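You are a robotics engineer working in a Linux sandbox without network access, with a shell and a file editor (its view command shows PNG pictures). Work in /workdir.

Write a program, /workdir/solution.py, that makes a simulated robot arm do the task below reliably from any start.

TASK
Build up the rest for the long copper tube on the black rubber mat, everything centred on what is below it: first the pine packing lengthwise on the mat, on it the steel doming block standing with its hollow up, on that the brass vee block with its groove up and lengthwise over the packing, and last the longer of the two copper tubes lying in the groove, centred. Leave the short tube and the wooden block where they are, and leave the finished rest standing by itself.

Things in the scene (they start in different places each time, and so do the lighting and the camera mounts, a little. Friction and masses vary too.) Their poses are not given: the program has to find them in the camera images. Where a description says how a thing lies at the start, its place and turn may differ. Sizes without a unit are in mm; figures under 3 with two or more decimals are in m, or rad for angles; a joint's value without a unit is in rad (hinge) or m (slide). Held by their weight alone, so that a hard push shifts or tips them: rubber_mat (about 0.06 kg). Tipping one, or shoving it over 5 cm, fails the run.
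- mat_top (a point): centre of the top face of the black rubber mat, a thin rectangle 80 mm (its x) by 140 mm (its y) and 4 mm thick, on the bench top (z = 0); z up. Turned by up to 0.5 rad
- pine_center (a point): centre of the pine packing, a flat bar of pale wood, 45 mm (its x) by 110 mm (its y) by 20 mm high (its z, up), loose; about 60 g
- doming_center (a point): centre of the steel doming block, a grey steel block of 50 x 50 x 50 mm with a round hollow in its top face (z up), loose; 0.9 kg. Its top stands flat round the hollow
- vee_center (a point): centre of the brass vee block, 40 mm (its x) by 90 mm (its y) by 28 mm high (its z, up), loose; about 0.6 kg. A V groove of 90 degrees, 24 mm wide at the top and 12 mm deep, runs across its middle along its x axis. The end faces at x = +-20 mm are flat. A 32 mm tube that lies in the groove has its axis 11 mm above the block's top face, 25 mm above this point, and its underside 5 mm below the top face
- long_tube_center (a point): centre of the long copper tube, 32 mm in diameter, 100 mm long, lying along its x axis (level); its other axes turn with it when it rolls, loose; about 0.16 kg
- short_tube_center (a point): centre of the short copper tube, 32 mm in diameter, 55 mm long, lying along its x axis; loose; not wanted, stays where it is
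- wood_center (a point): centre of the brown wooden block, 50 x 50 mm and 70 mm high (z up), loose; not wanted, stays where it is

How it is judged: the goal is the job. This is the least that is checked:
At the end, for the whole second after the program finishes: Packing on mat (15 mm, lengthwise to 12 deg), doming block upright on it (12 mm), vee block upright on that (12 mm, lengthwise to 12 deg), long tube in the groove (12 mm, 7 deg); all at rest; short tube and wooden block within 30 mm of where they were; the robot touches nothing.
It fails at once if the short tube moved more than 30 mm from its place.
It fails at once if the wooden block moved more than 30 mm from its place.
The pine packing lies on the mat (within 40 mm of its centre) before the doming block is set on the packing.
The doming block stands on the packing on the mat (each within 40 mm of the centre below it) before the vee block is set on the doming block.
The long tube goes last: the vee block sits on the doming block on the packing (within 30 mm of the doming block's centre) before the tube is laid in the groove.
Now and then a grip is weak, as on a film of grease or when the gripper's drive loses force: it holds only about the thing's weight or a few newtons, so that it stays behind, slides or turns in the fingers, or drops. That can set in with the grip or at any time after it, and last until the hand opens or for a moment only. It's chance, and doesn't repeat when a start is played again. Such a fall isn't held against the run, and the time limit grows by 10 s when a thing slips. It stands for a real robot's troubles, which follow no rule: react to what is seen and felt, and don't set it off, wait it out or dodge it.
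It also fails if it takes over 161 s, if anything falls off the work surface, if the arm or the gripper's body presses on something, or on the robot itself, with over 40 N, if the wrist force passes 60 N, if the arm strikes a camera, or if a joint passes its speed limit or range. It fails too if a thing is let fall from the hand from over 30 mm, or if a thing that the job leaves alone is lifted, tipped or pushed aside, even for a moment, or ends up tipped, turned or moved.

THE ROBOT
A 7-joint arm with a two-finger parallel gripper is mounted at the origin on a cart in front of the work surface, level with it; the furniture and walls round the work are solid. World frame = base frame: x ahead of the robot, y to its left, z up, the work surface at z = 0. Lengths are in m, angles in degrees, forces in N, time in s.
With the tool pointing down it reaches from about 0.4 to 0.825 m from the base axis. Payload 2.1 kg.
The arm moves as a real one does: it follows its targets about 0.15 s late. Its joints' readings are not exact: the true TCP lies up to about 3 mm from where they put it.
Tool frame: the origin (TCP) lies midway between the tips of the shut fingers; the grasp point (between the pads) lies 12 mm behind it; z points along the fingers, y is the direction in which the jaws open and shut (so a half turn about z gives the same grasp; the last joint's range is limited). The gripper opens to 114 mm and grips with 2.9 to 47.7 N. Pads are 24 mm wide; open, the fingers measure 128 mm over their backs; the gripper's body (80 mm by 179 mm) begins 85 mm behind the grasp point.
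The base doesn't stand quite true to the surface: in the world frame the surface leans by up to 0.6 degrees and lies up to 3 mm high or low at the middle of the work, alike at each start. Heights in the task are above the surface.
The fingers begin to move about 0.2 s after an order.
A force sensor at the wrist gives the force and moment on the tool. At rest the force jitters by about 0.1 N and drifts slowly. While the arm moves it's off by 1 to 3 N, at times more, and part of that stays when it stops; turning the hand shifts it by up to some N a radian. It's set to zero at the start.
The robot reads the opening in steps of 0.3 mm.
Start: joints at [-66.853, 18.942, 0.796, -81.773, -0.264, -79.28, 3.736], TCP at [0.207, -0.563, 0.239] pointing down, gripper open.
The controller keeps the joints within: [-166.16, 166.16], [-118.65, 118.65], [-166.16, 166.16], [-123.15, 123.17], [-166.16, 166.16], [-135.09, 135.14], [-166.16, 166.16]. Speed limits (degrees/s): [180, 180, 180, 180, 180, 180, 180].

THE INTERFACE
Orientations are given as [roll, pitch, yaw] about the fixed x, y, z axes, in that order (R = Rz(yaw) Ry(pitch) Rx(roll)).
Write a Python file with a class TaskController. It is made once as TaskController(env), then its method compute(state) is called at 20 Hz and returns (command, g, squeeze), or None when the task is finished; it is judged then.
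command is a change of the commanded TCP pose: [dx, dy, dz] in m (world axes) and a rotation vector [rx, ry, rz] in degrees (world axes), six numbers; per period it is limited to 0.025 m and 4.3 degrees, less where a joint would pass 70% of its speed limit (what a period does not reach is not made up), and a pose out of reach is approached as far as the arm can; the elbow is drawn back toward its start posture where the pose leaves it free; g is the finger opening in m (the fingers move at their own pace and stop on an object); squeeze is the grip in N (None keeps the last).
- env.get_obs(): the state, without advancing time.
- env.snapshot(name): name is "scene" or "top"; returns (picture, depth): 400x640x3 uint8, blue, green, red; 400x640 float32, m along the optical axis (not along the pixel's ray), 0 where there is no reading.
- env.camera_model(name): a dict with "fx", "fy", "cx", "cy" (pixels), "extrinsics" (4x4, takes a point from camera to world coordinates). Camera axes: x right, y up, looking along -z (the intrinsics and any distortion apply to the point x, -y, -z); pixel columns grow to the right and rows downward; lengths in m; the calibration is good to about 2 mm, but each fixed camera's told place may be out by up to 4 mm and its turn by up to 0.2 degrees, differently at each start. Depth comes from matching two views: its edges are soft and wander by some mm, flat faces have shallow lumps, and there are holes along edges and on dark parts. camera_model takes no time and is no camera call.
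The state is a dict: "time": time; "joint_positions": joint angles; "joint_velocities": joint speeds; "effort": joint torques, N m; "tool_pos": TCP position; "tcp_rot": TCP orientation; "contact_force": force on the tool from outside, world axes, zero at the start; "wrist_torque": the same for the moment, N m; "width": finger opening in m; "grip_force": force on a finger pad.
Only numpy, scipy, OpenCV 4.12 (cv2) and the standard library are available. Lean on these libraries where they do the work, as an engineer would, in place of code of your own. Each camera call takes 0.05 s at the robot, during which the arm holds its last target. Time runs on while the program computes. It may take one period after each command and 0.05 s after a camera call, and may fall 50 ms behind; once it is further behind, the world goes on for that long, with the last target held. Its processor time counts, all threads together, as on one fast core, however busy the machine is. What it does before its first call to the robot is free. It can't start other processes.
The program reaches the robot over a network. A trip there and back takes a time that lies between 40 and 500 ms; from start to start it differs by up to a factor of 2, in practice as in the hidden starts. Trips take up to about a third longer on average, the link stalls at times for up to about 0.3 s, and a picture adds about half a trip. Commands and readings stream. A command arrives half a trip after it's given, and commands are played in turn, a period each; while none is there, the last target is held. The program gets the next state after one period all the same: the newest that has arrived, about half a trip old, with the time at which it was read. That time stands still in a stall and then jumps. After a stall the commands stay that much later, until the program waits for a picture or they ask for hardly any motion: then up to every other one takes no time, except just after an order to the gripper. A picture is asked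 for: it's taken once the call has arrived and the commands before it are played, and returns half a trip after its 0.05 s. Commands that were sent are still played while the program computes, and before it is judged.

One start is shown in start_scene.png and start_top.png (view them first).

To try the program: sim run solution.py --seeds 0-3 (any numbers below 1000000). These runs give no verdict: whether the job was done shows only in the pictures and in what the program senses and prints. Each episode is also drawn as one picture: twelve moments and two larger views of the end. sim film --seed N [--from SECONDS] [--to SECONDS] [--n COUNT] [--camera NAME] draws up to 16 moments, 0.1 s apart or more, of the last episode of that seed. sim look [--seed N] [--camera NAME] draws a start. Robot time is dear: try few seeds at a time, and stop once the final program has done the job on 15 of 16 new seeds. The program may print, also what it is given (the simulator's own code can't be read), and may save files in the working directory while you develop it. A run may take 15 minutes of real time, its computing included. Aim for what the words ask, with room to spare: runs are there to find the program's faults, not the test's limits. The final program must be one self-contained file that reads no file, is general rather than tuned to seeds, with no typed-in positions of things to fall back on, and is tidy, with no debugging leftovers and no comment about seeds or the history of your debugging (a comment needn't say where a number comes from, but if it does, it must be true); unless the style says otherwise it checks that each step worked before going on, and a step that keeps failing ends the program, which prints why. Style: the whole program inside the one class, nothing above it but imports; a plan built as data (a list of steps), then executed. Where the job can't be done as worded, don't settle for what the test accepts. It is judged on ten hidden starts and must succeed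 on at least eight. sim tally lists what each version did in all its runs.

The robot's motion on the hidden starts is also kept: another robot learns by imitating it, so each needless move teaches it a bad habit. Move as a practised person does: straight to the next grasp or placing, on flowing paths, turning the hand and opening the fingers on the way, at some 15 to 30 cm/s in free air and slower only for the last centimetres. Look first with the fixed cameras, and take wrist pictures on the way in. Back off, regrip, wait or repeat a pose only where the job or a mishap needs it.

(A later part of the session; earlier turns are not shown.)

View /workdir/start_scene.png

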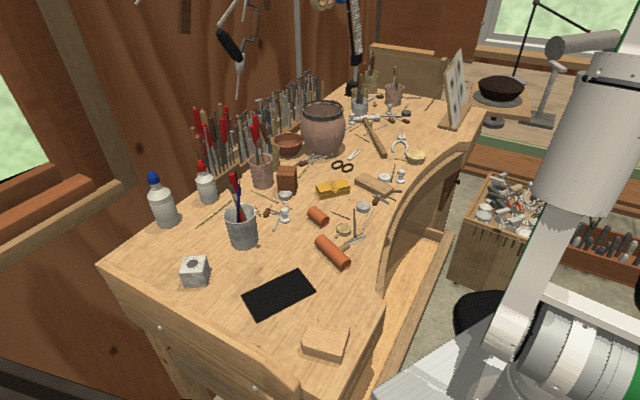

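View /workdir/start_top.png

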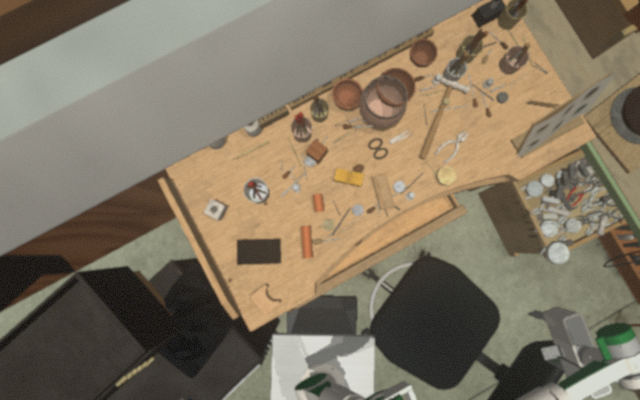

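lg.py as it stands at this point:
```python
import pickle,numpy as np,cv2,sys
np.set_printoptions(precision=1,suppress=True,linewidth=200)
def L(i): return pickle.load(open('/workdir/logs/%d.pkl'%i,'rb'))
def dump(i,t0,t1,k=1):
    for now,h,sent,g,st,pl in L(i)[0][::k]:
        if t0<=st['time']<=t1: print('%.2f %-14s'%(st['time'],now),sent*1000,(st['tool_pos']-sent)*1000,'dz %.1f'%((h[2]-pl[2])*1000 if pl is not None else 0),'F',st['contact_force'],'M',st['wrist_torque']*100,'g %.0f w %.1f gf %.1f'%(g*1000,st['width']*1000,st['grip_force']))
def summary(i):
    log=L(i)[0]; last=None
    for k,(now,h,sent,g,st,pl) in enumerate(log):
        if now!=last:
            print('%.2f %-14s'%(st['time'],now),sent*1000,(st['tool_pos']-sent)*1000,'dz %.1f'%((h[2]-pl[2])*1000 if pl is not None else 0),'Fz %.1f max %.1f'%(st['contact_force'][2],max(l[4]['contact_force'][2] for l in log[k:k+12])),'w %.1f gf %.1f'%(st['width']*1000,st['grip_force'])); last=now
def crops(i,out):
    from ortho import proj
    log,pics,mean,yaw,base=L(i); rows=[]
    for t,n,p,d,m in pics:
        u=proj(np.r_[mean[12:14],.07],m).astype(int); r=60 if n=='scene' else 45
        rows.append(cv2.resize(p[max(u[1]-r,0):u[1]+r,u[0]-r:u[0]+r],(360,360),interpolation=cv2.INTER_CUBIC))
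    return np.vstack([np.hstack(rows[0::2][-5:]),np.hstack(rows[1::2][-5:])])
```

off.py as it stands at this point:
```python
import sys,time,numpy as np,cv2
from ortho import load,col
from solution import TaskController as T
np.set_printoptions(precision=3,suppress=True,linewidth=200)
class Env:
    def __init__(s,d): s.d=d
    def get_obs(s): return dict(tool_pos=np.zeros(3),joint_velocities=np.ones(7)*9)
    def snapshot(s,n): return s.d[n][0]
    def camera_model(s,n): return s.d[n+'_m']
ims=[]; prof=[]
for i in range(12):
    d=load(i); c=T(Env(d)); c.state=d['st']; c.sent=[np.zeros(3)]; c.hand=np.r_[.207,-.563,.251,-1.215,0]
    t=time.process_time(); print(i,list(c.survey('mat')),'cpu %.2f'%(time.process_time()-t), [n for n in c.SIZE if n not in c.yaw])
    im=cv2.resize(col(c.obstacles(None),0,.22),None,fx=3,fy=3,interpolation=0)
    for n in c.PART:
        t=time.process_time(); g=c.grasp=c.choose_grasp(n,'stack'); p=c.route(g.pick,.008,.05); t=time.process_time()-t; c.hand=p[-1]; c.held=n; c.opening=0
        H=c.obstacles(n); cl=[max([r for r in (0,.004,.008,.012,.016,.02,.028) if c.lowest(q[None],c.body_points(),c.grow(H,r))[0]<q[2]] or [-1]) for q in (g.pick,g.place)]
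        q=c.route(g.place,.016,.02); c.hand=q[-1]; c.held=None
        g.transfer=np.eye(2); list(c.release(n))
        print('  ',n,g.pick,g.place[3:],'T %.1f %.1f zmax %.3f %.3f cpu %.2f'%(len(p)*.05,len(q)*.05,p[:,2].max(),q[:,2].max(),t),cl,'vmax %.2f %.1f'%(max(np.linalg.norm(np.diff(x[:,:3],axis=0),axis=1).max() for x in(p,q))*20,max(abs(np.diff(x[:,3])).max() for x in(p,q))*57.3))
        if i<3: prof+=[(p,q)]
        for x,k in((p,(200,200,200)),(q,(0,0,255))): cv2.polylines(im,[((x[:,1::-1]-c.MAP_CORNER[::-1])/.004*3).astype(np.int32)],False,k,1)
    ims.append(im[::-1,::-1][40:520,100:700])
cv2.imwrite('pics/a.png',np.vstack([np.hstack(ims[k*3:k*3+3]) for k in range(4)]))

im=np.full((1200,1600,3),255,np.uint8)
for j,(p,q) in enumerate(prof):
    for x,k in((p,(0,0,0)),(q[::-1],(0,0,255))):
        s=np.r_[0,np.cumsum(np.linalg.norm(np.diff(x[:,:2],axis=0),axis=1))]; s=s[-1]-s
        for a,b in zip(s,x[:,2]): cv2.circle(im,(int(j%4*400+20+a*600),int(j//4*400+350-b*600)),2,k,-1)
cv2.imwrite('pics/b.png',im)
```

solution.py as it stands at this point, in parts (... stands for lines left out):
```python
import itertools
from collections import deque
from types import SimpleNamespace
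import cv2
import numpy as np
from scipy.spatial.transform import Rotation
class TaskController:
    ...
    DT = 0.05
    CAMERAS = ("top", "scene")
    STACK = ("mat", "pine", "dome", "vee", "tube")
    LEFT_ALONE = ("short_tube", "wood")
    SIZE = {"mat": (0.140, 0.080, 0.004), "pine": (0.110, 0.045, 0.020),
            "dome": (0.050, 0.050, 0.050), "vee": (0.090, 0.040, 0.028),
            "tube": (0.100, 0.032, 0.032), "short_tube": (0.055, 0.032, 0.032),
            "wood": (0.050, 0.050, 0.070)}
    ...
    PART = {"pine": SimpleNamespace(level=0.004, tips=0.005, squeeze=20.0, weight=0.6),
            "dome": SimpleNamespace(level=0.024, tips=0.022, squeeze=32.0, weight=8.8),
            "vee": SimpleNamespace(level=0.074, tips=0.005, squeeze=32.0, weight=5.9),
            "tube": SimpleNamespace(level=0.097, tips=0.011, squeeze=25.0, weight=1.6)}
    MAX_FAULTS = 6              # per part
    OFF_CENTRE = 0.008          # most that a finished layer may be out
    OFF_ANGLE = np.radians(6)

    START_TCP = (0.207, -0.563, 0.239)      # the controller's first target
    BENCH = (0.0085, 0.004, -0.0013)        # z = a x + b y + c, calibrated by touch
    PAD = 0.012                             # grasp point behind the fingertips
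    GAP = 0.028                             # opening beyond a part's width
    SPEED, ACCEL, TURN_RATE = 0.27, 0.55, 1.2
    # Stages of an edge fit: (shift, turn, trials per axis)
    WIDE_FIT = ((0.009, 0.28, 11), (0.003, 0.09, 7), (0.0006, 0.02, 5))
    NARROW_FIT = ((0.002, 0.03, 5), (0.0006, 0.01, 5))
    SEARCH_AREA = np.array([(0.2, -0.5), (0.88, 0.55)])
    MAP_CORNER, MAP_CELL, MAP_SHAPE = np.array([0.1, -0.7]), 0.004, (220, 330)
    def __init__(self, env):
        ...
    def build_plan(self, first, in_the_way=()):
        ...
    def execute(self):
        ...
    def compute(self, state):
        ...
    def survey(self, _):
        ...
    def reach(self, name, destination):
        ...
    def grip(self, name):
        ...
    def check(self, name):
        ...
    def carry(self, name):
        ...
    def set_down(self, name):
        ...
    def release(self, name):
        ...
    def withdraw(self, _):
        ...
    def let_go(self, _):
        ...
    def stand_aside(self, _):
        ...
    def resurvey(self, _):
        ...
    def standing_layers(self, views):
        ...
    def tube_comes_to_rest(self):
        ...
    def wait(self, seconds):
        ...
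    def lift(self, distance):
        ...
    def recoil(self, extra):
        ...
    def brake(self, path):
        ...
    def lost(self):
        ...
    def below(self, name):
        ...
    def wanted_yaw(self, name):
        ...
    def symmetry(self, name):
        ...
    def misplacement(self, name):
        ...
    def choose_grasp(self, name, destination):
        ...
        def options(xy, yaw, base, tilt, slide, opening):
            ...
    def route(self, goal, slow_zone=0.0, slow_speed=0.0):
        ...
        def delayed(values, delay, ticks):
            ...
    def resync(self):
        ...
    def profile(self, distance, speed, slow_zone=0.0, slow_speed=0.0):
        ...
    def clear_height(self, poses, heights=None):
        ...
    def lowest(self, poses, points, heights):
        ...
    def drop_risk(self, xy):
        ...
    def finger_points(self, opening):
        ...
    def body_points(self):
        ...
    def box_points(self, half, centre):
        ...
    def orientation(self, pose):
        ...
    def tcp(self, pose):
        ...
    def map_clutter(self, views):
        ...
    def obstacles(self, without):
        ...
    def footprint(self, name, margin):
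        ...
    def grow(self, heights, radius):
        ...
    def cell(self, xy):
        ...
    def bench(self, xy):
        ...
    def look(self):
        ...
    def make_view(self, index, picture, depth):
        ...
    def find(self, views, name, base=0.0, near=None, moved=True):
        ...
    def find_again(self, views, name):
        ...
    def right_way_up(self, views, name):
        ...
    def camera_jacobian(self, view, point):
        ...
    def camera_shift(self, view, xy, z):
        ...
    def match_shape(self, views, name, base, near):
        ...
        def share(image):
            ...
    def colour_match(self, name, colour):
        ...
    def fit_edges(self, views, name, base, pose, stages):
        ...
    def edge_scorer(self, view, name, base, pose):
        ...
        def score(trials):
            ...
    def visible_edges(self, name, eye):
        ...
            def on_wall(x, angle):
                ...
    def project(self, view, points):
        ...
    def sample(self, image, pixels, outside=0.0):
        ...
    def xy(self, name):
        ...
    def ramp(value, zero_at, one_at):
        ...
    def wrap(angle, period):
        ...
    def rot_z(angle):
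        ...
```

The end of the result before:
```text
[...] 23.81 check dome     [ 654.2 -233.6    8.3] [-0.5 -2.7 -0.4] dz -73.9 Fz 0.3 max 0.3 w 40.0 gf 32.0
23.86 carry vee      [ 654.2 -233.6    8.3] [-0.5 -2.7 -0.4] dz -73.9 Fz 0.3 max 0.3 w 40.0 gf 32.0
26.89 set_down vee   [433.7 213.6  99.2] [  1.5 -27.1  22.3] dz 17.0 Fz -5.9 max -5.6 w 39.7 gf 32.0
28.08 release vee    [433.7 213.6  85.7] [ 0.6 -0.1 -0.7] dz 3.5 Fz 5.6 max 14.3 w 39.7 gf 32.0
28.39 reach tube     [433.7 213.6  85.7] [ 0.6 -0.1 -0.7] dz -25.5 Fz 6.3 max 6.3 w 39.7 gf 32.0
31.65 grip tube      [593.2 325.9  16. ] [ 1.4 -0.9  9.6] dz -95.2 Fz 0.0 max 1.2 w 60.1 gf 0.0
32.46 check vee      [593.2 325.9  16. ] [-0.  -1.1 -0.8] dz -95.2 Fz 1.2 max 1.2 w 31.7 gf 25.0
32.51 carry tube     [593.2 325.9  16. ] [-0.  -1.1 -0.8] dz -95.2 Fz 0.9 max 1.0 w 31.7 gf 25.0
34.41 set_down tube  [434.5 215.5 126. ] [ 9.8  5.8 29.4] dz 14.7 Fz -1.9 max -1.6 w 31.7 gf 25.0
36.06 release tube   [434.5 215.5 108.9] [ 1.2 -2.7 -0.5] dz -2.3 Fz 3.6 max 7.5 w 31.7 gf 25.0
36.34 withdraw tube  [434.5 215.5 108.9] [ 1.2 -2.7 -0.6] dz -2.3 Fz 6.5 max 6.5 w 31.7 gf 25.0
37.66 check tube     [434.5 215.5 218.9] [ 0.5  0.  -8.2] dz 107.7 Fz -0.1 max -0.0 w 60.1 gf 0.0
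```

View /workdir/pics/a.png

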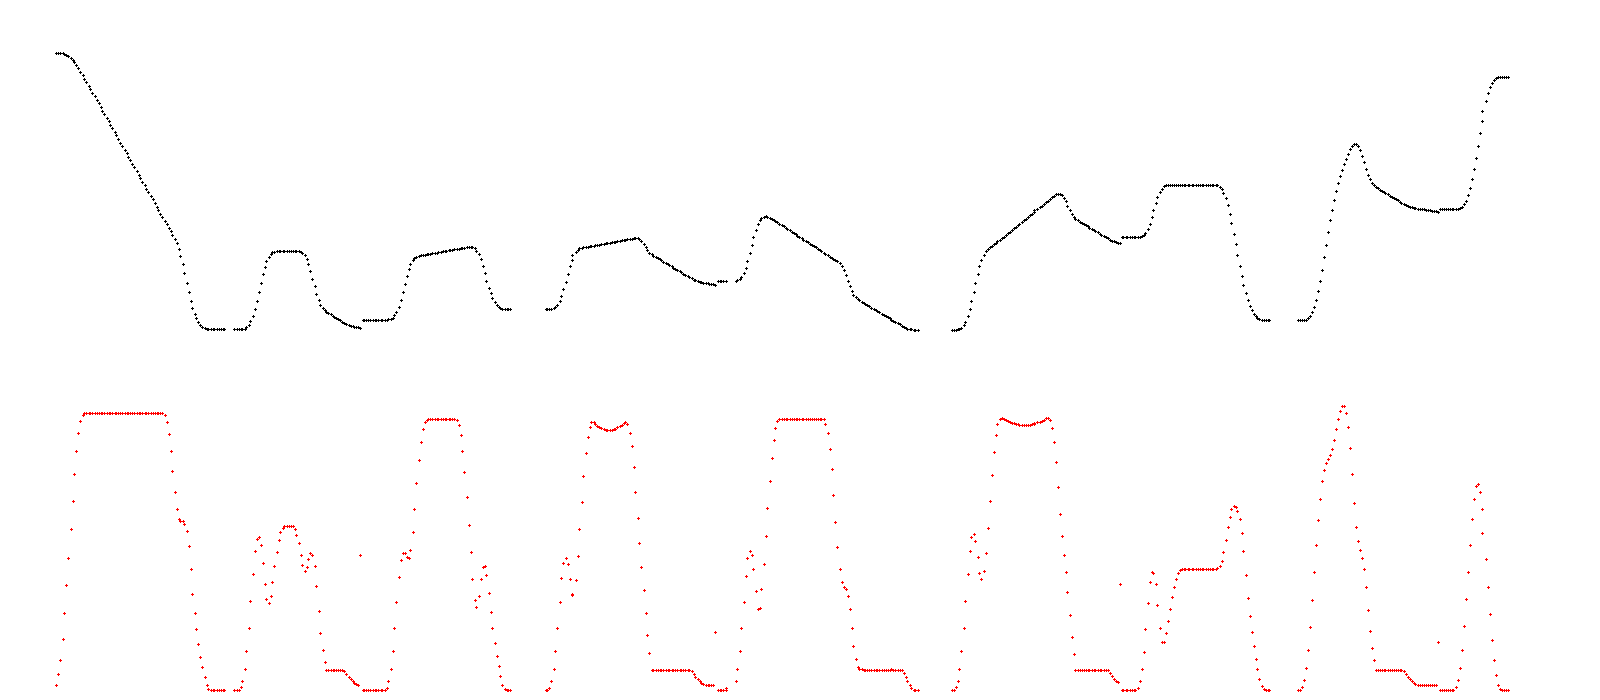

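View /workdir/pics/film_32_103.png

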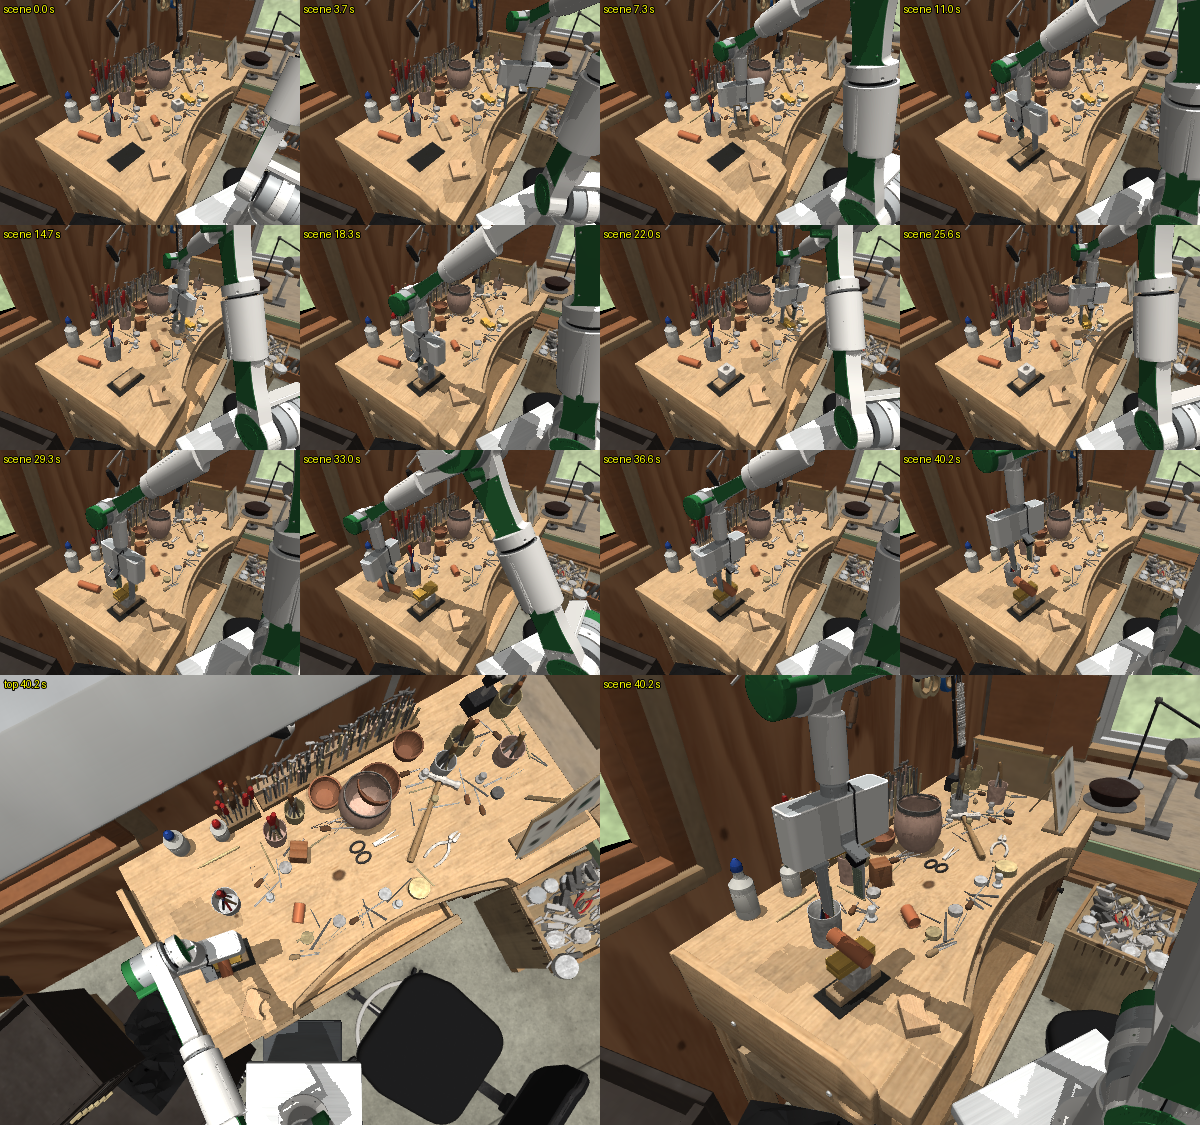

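```bash
cd /workdir; python3 -c "
from lg import *
dump(14,6,9.4,3); dump(14,23.8,28.2,3)
for i in range(9,15):
    log=L(i)[0]; print(i,[(l[0][8:],round((l[1][2]-l[5][2])*1000,1)) for a,l in zip(log,log[1:]) if l[0].startswith('release') and a[0]!=l[0]])
"
```

```text
6.03 carry pine     [529.7  97.8   8.7] [-0.5  0.8 -1. ] dz -3.6 F [-1.2  1.7 -0.5] M [ 7.6  5.  -1. ] g 0 w 45.0 gf 20.0
6.17 carry pine     [529.7  97.8  12.1] [-0.1  0.2 -4.2] dz -0.1 F [-1.2  1.9 -0.4] M [10.2  3.2 -0.9] g 0 w 45.0 gf 20.0
6.33 carry pine     [529.7  97.8  25.4] [  0.2  -0.  -17.3] dz 13.1 F [-1.1  1.8 -0.6] M [9.6 5.8 0.1] g 0 w 45.0 gf 20.0
6.47 carry pine     [529.4  98.1  47.4] [  0.5  -0.4 -39.3] dz 35.2 F [-1.2  2.  -0.4] M [ 8.   8.1 -1. ] g 0 w 45.0 gf 4.4
6.62 carry pine     [526.9 101.2  65.6] [  3.2  -3.4 -56.6] dz 53.4 F [-1.2  1.5 -0.6] M [ 7.9  3.1 -1.1] g 0 w 45.0 gf 4.2
6.78 carry pine     [519.9 109.8  72.7] [  8.9 -12.2 -57.8] dz 60.5 F [-1.6  1.5 -0.5] M [ 8.4  5.9 -1.5] g 0 w 45.0 gf 20.0
6.92 carry pine     [508.3 124.   73.5] [ 21.3 -26.3 -40.1] dz 61.3 F [-0.8  1.7 -1.3] M [ 7.4  5.5 -0.4] g 0 w 45.0 gf 20.0
7.08 carry pine     [493.5 142.1  73.5] [ 35.8 -43.4 -18.5] dz 61.3 F [-1.2  2.3 -0.6] M [7.8 5.6 1.4] g 0 w 45.0 gf 20.0
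7.22 carry pine     [478.  161.1  73.5] [ 47.1 -59.   -5.2] dz 61.3 F [-0.8  1.3 -0.7] M [ 5.5  4.2 -1. ] g 0 w 45.0 gf 20.0
7.38 carry pine     [462.5 180.   73.5] [ 56.3 -65.6   1.1] dz 61.3 F [ 0.7  0.8 -0.3] M [2.7 3.1 1.1] g 0 w 45.0 gf 20.0
7.53 carry pine     [448.8 196.8  72. ] [ 56.6 -65.3   3.4] dz 59.7 F [-0.8  1.1 -0.1] M [ 5.1  3.7 -0.4] g 0 w 45.0 gf 20.0
7.67 carry pine     [439.2 208.6  62.6] [ 51.1 -58.4  12.9] dz 50.3 F [-0.7 -0.4  0.5] M [ 3.7  4.9 -1.9] g 0 w 45.0 gf 20.0
7.82 carry pine     [434.3 214.6  44.2] [ 41.5 -46.3  31.3] dz 32.0 F [-0.4  0.3  1. ] M [ 3.1  2.6 -1.1] g 0 w 45.0 gf 20.0
7.97 carry pine     [433.1 216.   29.1] [ 26.8 -27.6  46. ] dz 16.8 F [0.1 0.3 0.2] M [1.  1.6 0.2] g 0 w 45.0 gf 20.0
8.12 carry pine     [433.  216.1  22.9] [ 14.7 -12.   47.8] dz 10.7 F [-1.5 -0.4 -1. ] M [2.2 5.2 0.2] g 0 w 45.0 gf 20.0
8.28 set_down pine  [433.  216.1  19.9] [ 7.3 -2.4 38.8] dz 7.7 F [-0.6 -0.3 -0.4] M [2.8 3.2 1.4] g 0 w 45.0 gf 20.0
8.40 set_down pine  [433.  216.1  16.9] [ 4.2  1.2 27.3] dz 4.7 F [-1.2 -0.3  0.2] M [ 0.2  5.6 -0.4] g 0 w 45.0 gf 20.0
8.57 set_down pine  [433.  216.1  13.9] [ 1.9  1.  15.1] dz 1.7 F [-0.8 -0.1 -0.8] M [-2.1  4.2  2. ] g 0 w 45.0 gf 20.0
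8.72 set_down pine  [433.  216.1  11.6] [ 1.1  0.3 10.8] dz -0.7 F [-0.6 -0.3 -0.6] M [-1.1  4.1 -0.6] g 0 w 45.0 gf 20.0
8.87 set_down pine  [433.  216.1  10.4] [0.8 0.  8.5] dz -1.9 F [-0.3 -0.  -0.8] M [0.2 1.7 0.7] g 0 w 45.0 gf 20.0
9.00 set_down pine  [433.  216.1  16.6] [ 0.7 -0.1 -0.5] dz 4.3 F [-0.6 -0.7  3.7] M [9.2 6.8 0.3] g 0 w 45.0 gf 20.0
9.15 set_down pine  [433.  216.1  16.6] [ 0.8 -0.3 -1.2] dz 4.3 F [-1.7 -0.8 16.1] M [23.2  6.   0.3] g 0 w 45.0 gf 20.0
9.32 release pine   [433.  216.1  16.6] [ 0.7 -0.4 -1.5] dz 4.3 F [-4.7 -1.2 24.4] M [12.  64.9  0.9] g 73 w 45.0 gf 20.1
23.86 carry vee      [ 654.2 -233.6    8.3] [-0.5 -2.7 -0.4] dz -73.9 F [-1.7  1.4  0.3] M [-18.4  11.1  -0.3] g 0 w 40.0 gf 32.0
23.99 carry vee      [ 654.2 -233.6    9.9] [-0.5 -2.7 -2. ] dz -72.3 F [-1.9  0.8 -0.4] M [-13.6  11.4   1.1] g 0 w 40.0 gf 32.0
24.13 carry vee      [ 654.2 -233.6   19.3] [ -0.5  -2.6 -11.4] dz -62.9 F [-1.7  0.8 -0.7] M [-10.1  13.8  -1.2] g 0 w 40.0 gf 32.0
24.28 carry vee      [ 654.2 -233.6   39.7] [ -0.1  -1.3 -31.7] dz -42.6 F [-1.7  1.  -0.6] M [-17.    1.5  -1.1] g 0 w 40.0 gf 32.0
24.45 carry vee      [ 652.5 -232.    61.3] [ -1.3   1.5 -52.7] dz -21.0 F [-1.1  2.4 -6.1] M [21.6 -6.9 -1. ] g 0 w 40.0 gf 32.0
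24.61 carry vee      [ 644.1 -224.4   73.5] [  5.5  -2.6 -50.6] dz -8.7 F [-1.2  2.9 -7.7] M [25.8  3.2 -0.7] g 0 w 40.0 gf 32.0
24.76 carry vee      [ 626.9 -207.8   78.2] [ 27.5 -22.7 -28.7] dz -4.1 F [-2.1  2.6 -4.9] M [7.1 8.3 0.6] g 0 w 40.0 gf 32.0
24.91 carry vee      [ 602.6 -182.5   81.7] [ 48.2 -46.  -13. ] dz -0.6 F [-1.3  2.9 -4.6] M [6.7 5.8 1.5] g 0 w 40.0 gf 32.0
25.06 carry vee      [ 576.3 -152.1   85.7] [ 60.4 -66.7  -8.9] dz 3.5 F [-2.   1.6 -6.4] M [2.1 8.7 1.5] g 0 w 40.0 gf 32.0
25.21 carry vee      [ 551.9 -120.1   89.8] [ 64.7 -77.1  -9. ] dz 7.6 F [-1.1  1.7 -6.2] M [4.9 1.3 0.7] g 0 w 40.0 gf 32.0
25.36 carry vee      [529.7 -87.   93.9] [ 61.9 -81.8  -8.8] dz 11.7 F [-0.4  1.9 -4.7] M [7.2 4.1 0.7] g 0 w 40.0 gf 32.0
25.48 carry vee      [509.8 -52.8  98. ] [ 60.9 -89.8  -9.3] dz 15.8 F [-0.8  1.1 -5.1] M [7.2 4.5 0.9] g 0 w 40.0 gf 32.0
25.65 carry vee      [492.2 -17.5 102.1] [ 52.7 -88.   -8.6] dz 19.9 F [-0.1  1.4 -6.1] M [5.5 6.2 0. ] g 0 w 40.0 gf 32.0
25.81 carry vee      [476.8  18.9 106.2] [ 46.  -88.2  -8.3] dz 23.9 F [-0.2  1.7 -5.3] M [5.1 4.  0.2] g 0 w 40.0 gf 32.0
25.94 carry vee      [463.6  56.4 110.3] [ 42.2 -94.7  -8.7] dz 28.0 F [-0.4  1.9 -6.4] M [ 4.5  3.6 -0.7] g 0 w 40.0 gf 32.0
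26.10 carry vee      [452.7  95.  114.4] [ 35.2 -96.7  -8.3] dz 32.1 F [-1.2  1.3 -6.3] M [0.9 3.8 0.4] g 0 w 40.0 gf 32.0
26.26 carry vee      [444.  134.5 118.4] [ 28.3 -98.3  -8.1] dz 36.2 F [-0.1  0.9 -5.7] M [ 1.   4.6 -1.1] g 0 w 39.7 gf 32.0
26.40 carry vee      [438.2 170.7 121.6] [ 22.7 -98.3  -7.3] dz 39.3 F [ 0.4  1.1 -6.6] M [-0.1  3.2  0.3] g 0 w 39.7 gf 32.0
26.56 carry vee      [435.2 196.7 118.3] [ 15.2 -83.    0.1] dz 36.0 F [-0.7  0.9 -6.1] M [ 1.4  2.4 -0. ] g 0 w 39.7 gf 32.0
26.68 carry vee      [434.  210.2 107.6] [  7.2 -65.5  12.1] dz 25.3 F [-1.2  2.7 -6.9] M [13.2  9.2 -0.6] g 0 w 39.7 gf 32.0
26.85 carry vee      [433.7 213.6 100.2] [  1.4 -34.8  22.2] dz 18.0 F [-1.1  0.  -5.8] M [7.3 4.9 0.1] g 0 w 39.7 gf 32.0
27.01 set_down vee   [433.7 213.6  97.2] [  0.2 -11.8  18.6] dz 15.0 F [-0.7  0.8 -6.5] M [9.9 5.2 0.4] g 0 w 39.7 gf 32.0
27.16 set_down vee   [433.7 213.6  94.2] [ 1.  -1.8 13.3] dz 12.0 F [-0.1  0.4 -6.3] M [ 6.  -1.7  1.7] g 0 w 39.7 gf 32.0
27.30 set_down vee   [433.7 213.6  91.2] [ 1.4  1.4 10.6] dz 9.0 F [ 0.1  0.1 -5.9] M [ 4.3 -2.1  1.5] g 0 w 39.7 gf 32.0
27.46 set_down vee   [433.7 213.6  88.2] [1.1 0.1 8.5] dz 6.0 F [-0.1  0.2 -6.5] M [-0.1  0.6  0.1] g 0 w 39.7 gf 32.0
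27.61 set_down vee   [433.7 213.6  85.2] [ 0.8 -0.2  7.7] dz 3.0 F [-0.6  0.3 -6.7] M [ 1.2  2.4 -0.6] g 0 w 39.7 gf 32.0
27.75 set_down vee   [433.7 213.6  82.4] [ 0.5 -0.2  7.4] dz 0.2 F [-0.4 -0.3 -6.6] M [0.4 1.6 0.4] g 0 w 39.7 gf 32.0
27.91 set_down vee   [433.7 213.6  80.8] [ 0.4 -0.1  5.8] dz -1.4 F [-0.4 -0.2 -6.4] M [1.8 2.  1.1] g 0 w 39.7 gf 32.0
28.06 set_down vee   [433.7 213.6  85.7] [ 0.6 -0.1 -0.6] dz 3.5 F [-1.1 -0.1  3.8] M [14.1  6.6  0.1] g 0 w 39.7 gf 32.0
28.19 release vee    [433.7 213.6  85.7] [ 0.7 -0.  -0.8] dz 3.5 F [-2.9 -0.5 12.3] M [11.1 32.9 -0.7] g 68 w 39.7 gf 32.0
9 [('pine', np.float64(-0.8)), ('dome', np.float64(-0.2)), ('vee', np.float64(-0.8))]
10 [('pine', np.float64(0.3)), ('dome', np.float64(-0.6)), ('vee', np.float64(0.5)), ('tube', np.float64(0.2))]
11 [('pine', np.float64(-0.7)), ('dome', np.float64(28.4)), ('vee', np.float64(7.9)), ('tube', np.float64(-3.4))]
12 [('pine', np.float64(-0.5)), ('dome', np.float64(23.1))]
13 [('pine', np.float64(-0.1)), ('dome', np.float64(1.0)), ('vee', np.float64(-0.8)), ('tube', np.float64(-0.4))]
14 [('pine', np.float64(4.3)), ('dome', np.float64(-0.5)), ('vee', np.float64(3.5)), ('tube', np.float64(-2.3))]
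```

```bash
cd /workdir; sim run solution.py --seeds 200-207 | grep -v drawn
```

```text
seed 200: ran (36.92 s, 0.77 s of it while the program computed)
  peaks (forces smoothed over 0.04 s; joint_speed as a share of its limit): {'wrist_N': 9.95, 'joint_speed': 0.62}
  printed:
    pine: 1.6 mm and 0.6 deg from its place
    dome: 0.9 mm and 0.0 deg from its place
    vee: 1.7 mm and 0.7 deg from its place
    tube: 0.6 mm and 1.3 deg from its place
    35.1 s: the rest is built.
seed 201: ran (38.45 s, 0.88 s of it while the program computed)
  peaks (forces smoothed over 0.04 s; joint_speed as a share of its limit): {'wrist_N': 10.94, 'joint_speed': 0.52}
  printed:
    pine: 1.7 mm and 1.0 deg from its place
    dome: 1.9 mm and 0.0 deg from its place
    vee: 1.0 mm and 1.2 deg from its place
    tube: 0.6 mm and 1.5 deg from its place
    36.6 s: the rest is built.
seed 202: ran (35.37 s, 0.74 s of it while the program computed)
  peaks (forces smoothed over 0.04 s; joint_speed as a share of its limit): {'wrist_N': 10.36, 'joint_speed': 0.5}
  printed:
    pine: 2.6 mm and 1.1 deg from its place
    dome: 0.3 mm and 0.0 deg from its place
    vee: 1.2 mm and 1.3 deg from its place
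    tube: 0.3 mm and 0.5 deg from its place
    33.5 s: the rest is built.
seed 203: ran (38.44 s, 0.82 s of it while the program computed)
  peaks (forces smoothed over 0.04 s; joint_speed as a share of its limit): {'wrist_N': 16.15, 'joint_speed': 0.48}
  printed:
    pine: 1.0 mm and 0.4 deg from its place
    dome: 1.0 mm and 0.4 deg from its place
    vee: 1.5 mm and 0.4 deg from its place
    tube: 0.4 mm and 1.3 deg from its place
    36.6 s: the rest is built.
seed 204: ran (39.43 s, 0.92 s of it while the program computed)
  peaks (forces smoothed over 0.04 s; joint_speed as a share of its limit): {'wrist_N': 15.48, 'joint_speed': 0.34}
  printed:
    pine: 1.3 mm and 1.0 deg from its place
    dome: 1.3 mm and 6.1 deg from its place
    vee: 2.0 mm and 0.0 deg from its place
    tube: 0.6 mm and 1.0 deg from its place
    37.5 s: the rest is built.
seed 205: ran (48.76 s, 1.08 s of it while the program computed)
  peaks (forces smoothed over 0.04 s; joint_speed as a share of its limit): {'wrist_N': 10.86, 'joint_speed': 0.46}
  printed:
    pine: 2.5 mm and 0.2 deg from its place
    dome: 1.5 mm and 2.8 deg from its place
    33.1 s: grip tube: no firm grip (32 mm, 5 N)
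    pine: 2.4 mm and 0.2 deg from its place
    dome: 1.5 mm and 2.8 deg from its place
    vee: 2.2 mm and 1.1 deg from its place
    38.0 s: carry tube: it slipped out of the fingers
    pine: 2.4 mm and 0.2 deg from its place
    dome: 1.6 mm and 2.8 deg from its place
    vee: 2.7 mm and 2.5 deg from its place
    tube: 1.7 mm and 1.3 deg from its place
    46.6 s: the rest is built.
seed 206: ran (37.2 s, 0.83 s of it while the program computed)
  peaks (forces smoothed over 0.04 s; joint_speed as a share of its limit): {'wrist_N': 12.41, 'joint_speed': 0.55}
  printed:
    pine: 5.0 mm and 1.1 deg from its place
    dome: 0.8 mm and 0.2 deg from its place
    vee: 2.4 mm and 0.4 deg from its place
    tube: 1.9 mm and 1.3 deg from its place
    35.2 s: the rest is built.
seed 207: ran (38.25 s, 0.92 s of it while the program computed)
  peaks (forces smoothed over 0.04 s; joint_speed as a share of its limit): {'wrist_N': 14.4, 'joint_speed': 0.5}
  printed:
    pine: 2.0 mm and 2.8 deg from its place
    dome: 1.6 mm and 1.9 deg from its place
    vee: 0.6 mm and 0.4 deg from its place
    tube: 1.5 mm and 0.6 deg from its place
    35.9 s: the rest is built.
8 run
```

```bash
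cd /workdir; sim run solution.py --seeds 208-215 | grep -v drawn; sim tally | tail -4; python3 - <<'E'
import cv2,glob,numpy as np
ims=[]
for s in range(200,216):
    im=cv2.imread(sorted(glob.glob('pics/film_*_%d.png'%s))[-1]); ims.append(np.hstack([cv2.resize(im[850:1050,130:380],(200,160)),cv2.resize(im[850:1050,740:990],(250,200),interpolation=cv2.INTER_CUBIC)[:160*0+200][:200]][::-1][:1]))
    ims[-1]=cv2.resize(im[830:1070,700:1020],(448,336),interpolation=cv2.INTER_CUBIC); cv2.putText(ims[-1],str(s),(5,20),0,.7,(0,255,255),2)
cv2.imwrite('pics/a.png',np.vstack([np.hstack(ims[k*4:k*4+4]) for k in range(4)]))
E
```

View /workdir/pics/a.png

```text
seed 208: ran (38.83 s, 0.75 s of it while the program computed)
  peaks (forces smoothed over 0.04 s; joint_speed as a share of its limit): {'wrist_N': 19.08, 'joint_speed': 0.72}
  printed:
    pine: 1.9 mm and 1.4 deg from its place
    dome: 0.7 mm and 1.6 deg from its place
    vee: 3.8 mm and 0.2 deg from its place
    tube: 1.7 mm and 0.6 deg from its place
    36.7 s: the rest is built.
seed 209: ran (40.43 s, 0.81 s of it while the program computed)
  peaks (forces smoothed over 0.04 s; joint_speed as a share of its limit): {'wrist_N': 16.24, 'joint_speed': 0.53}
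  printed:
    pine: 1.7 mm and 0.1 deg from its place
    dome: 0.7 mm and 1.8 deg from its place
    vee: 2.1 mm and 1.3 deg from its place
    tube: 1.5 mm and 1.2 deg from its place
    38.4 s: the rest is built.
seed 210: ran (34.78 s, 0.86 s of it while the program computed)
  peaks (forces smoothed over 0.04 s; joint_speed as a share of its limit): {'wrist_N': 10.77, 'joint_speed': 0.47}
  printed:
    pine: 0.8 mm and 1.0 deg from its place
    dome: 1.5 mm and 1.7 deg from its place
    vee: 0.9 mm and 0.3 deg from its place
    tube: 0.9 mm and 1.3 deg from its place
    32.7 s: the rest is built.
seed 211: ran (37.96 s, 0.82 s of it while the program computed)
  peaks (forces smoothed over 0.04 s; joint_speed as a share of its limit): {'wrist_N': 14.74, 'joint_speed': 0.53}
  printed:
    pine: 7.2 mm and 0.3 deg from its place
    dome: 0.2 mm and 0.3 deg from its place
    vee: 1.4 mm and 1.0 deg from its place
    tube: 0.8 mm and 0.1 deg from its place
    35.8 s: the rest is built.
seed 212: ran (34.89 s, 0.82 s of it while the program computed)
  peaks (forces smoothed over 0.04 s; joint_speed as a share of its limit): {'wrist_N': 12.64, 'joint_speed': 0.45}
  printed:
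    pine: 3.2 mm and 0.6 deg from its place
    dome: 1.1 mm and 0.6 deg from its place
    vee: 0.4 mm and 0.2 deg from its place
    tube: 0.4 mm and 0.5 deg from its place
    32.9 s: the rest is built.
seed 213: ran (37.97 s, 0.66 s of it while the program computed)
  peaks (forces smoothed over 0.04 s; joint_speed as a share of its limit): {'wrist_N': 10.22, 'joint_speed': 0.5}
  printed:
    pine: 0.3 mm and 0.6 deg from its place
    dome: 1.4 mm and 0.6 deg from its place
    vee: 3.1 mm and 0.3 deg from its place
    tube: 1.1 mm and 0.0 deg from its place
    36.1 s: the rest is built.
seed 214: ran (35.18 s, 0.8 s of it while the program computed)
  peaks (forces smoothed over 0.04 s; joint_speed as a share of its limit): {'wrist_N': 10.46, 'joint_speed': 0.6}
  printed:
    pine: 1.6 mm and 0.7 deg from its place
    dome: 1.6 mm and 3.4 deg from its place
    vee: 1.0 mm and 0.3 deg from its place
    tube: 0.6 mm and 1.6 deg from its place
    33.2 s: the rest is built.
seed 215: ran (35.89 s, 0.82 s of it while the program computed)
  peaks (forces smoothed over 0.04 s; joint_speed as a share of its limit): {'wrist_N': 12.42, 'joint_speed': 0.44}
  printed:
    pine: 5.0 mm and 1.1 deg from its place
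    dome: 4.5 mm and 2.4 deg from its place
    vee: 2.7 mm and 0.2 deg from its place
    tube: 1.1 mm and 1.1 deg from its place
    33.7 s: the rest is built.
8 run
version 9, dev.py: 1 runs, on seeds 11; peak wrist force 25 N, highest fall 68 mm, largest shift of a thing to be left alone 0 mm
version 10, solution.py: 4 runs, on seeds 100-103; peak wrist force 15 N, highest fall 0 mm, largest shift of a thing to be left alone 0 mm
version 11, dev.py: 1 runs, on seeds 103; peak wrist force 26 N, highest fall 0 mm, largest shift of a thing to be left alone 0 mm
version 12, solution.py as it stands: 16 runs, on seeds 200-215; peak wrist force 19 N, highest fall 0 mm, largest shift of a thing to be left alone 0 mm
```

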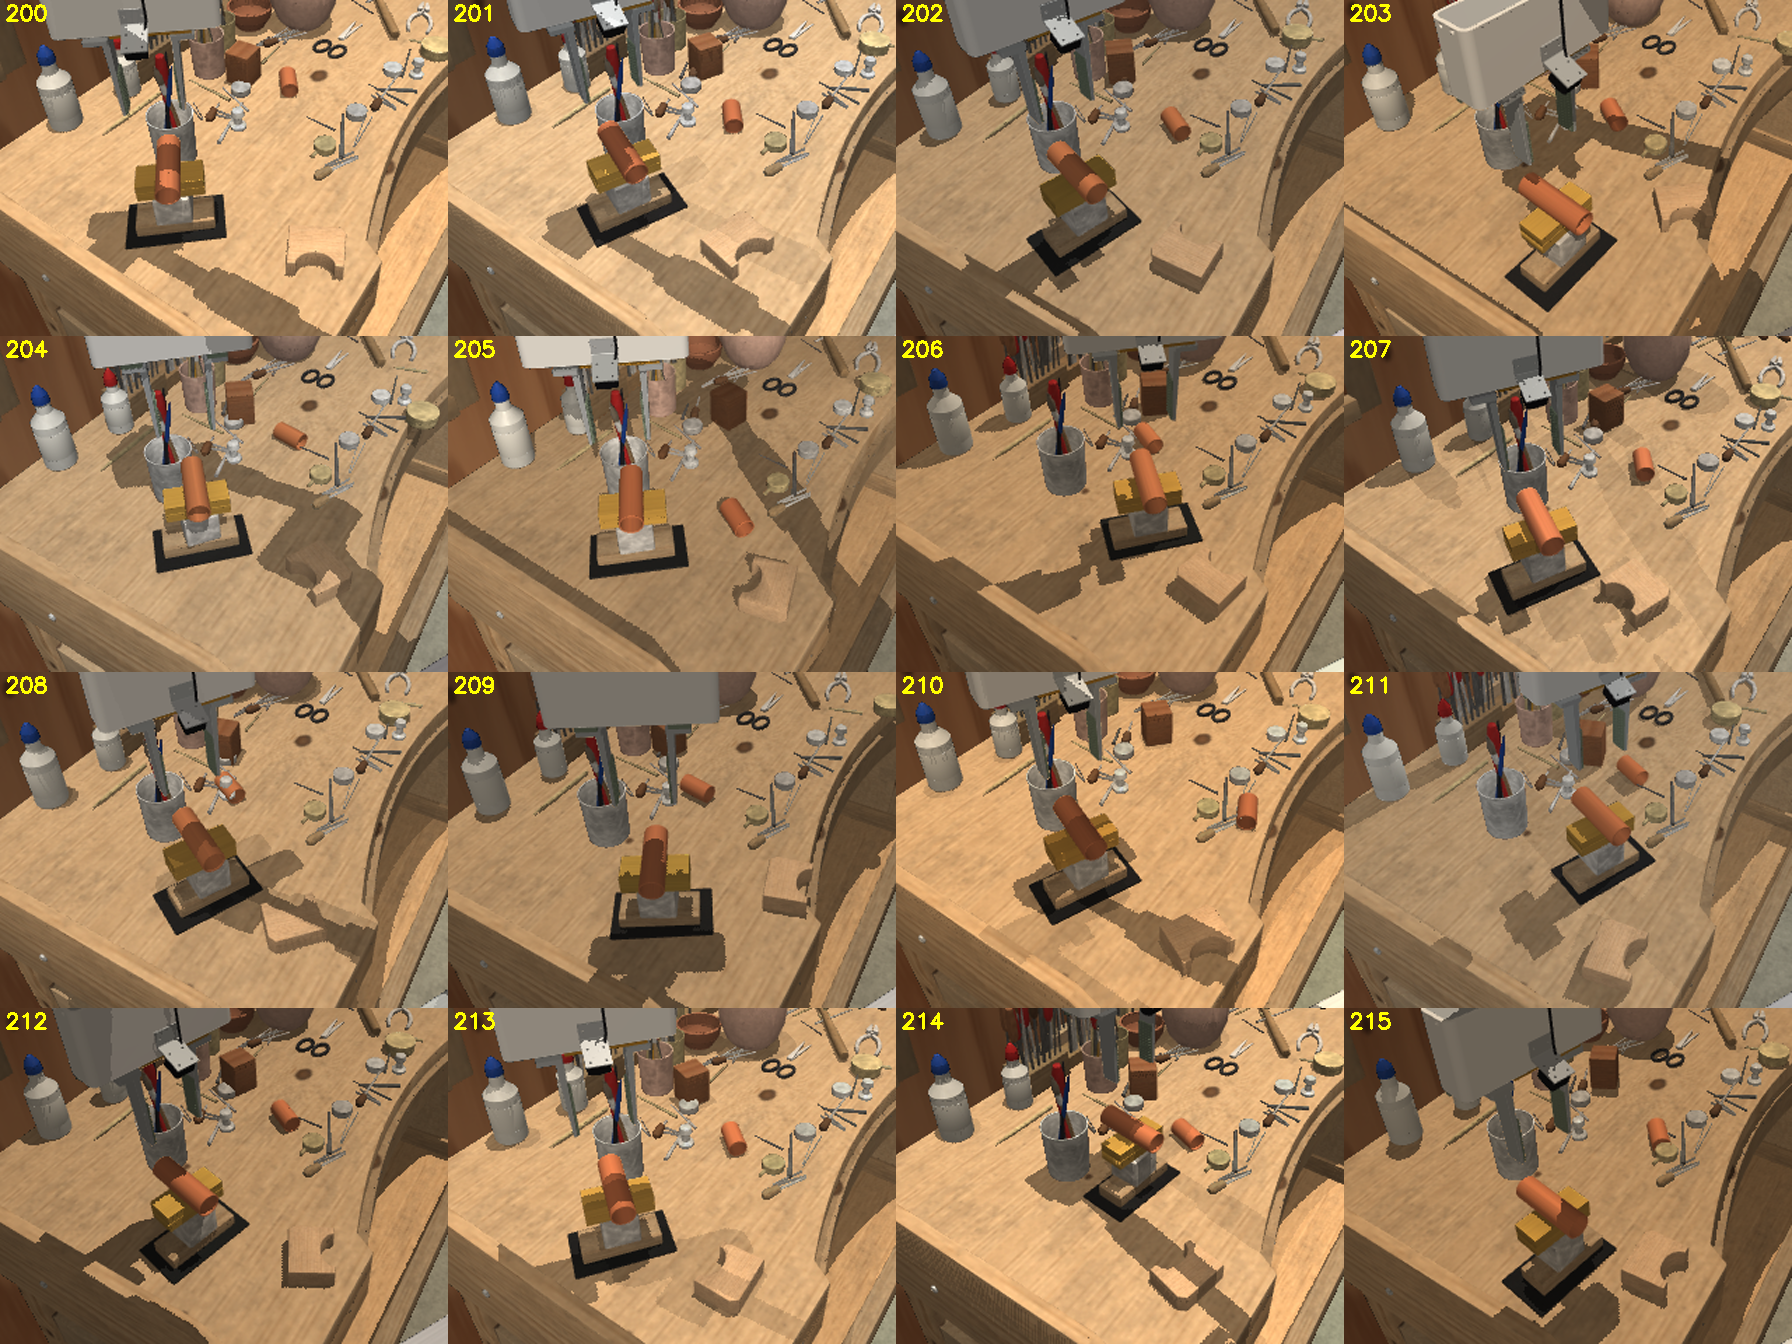

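```bash
cd /workdir; cp solution.py /tmp/prev.py; sed -i 's/# z = a x + b y + c, calibrated by touch/# plane of the bench top: z = a x + b y + c/' solution.py
python3 -c "
import ast; print('same code:',ast.dump(ast.parse(open('solution.py').read()))==ast.dump(ast.parse(open('/tmp/prev.py').read())))"
grep -n -i -E "seed|debug|open\(|pickle" solution.py; sim run solution.py --seeds 216; rm -rf cap.py exp.py exp.pkl per.py off.py q.py up.py rv.py lg.py ortho.py tail.py inj.py dev.py data logs __pycache__; ls
```

```text
same code: True
seed 216: ran (36.59 s, 0.81 s of it while the program computed)
  peaks (forces smoothed over 0.04 s; joint_speed as a share of its limit): {'wrist_N': 10.48, 'joint_speed': 0.7}
  printed:
    pine: 2.1 mm and 0.5 deg from its place
    dome: 1.2 mm and 3.2 deg from its place
    vee: 0.9 mm and 0.0 deg from its place
    tube: 1.9 mm and 2.0 deg from its place
    34.6 s: the rest is built.
seed 216 drawn, picture: /workdir/pics/film_50_216.png
1 run
pics
solution.py
start_scene.png
start_top.png
```

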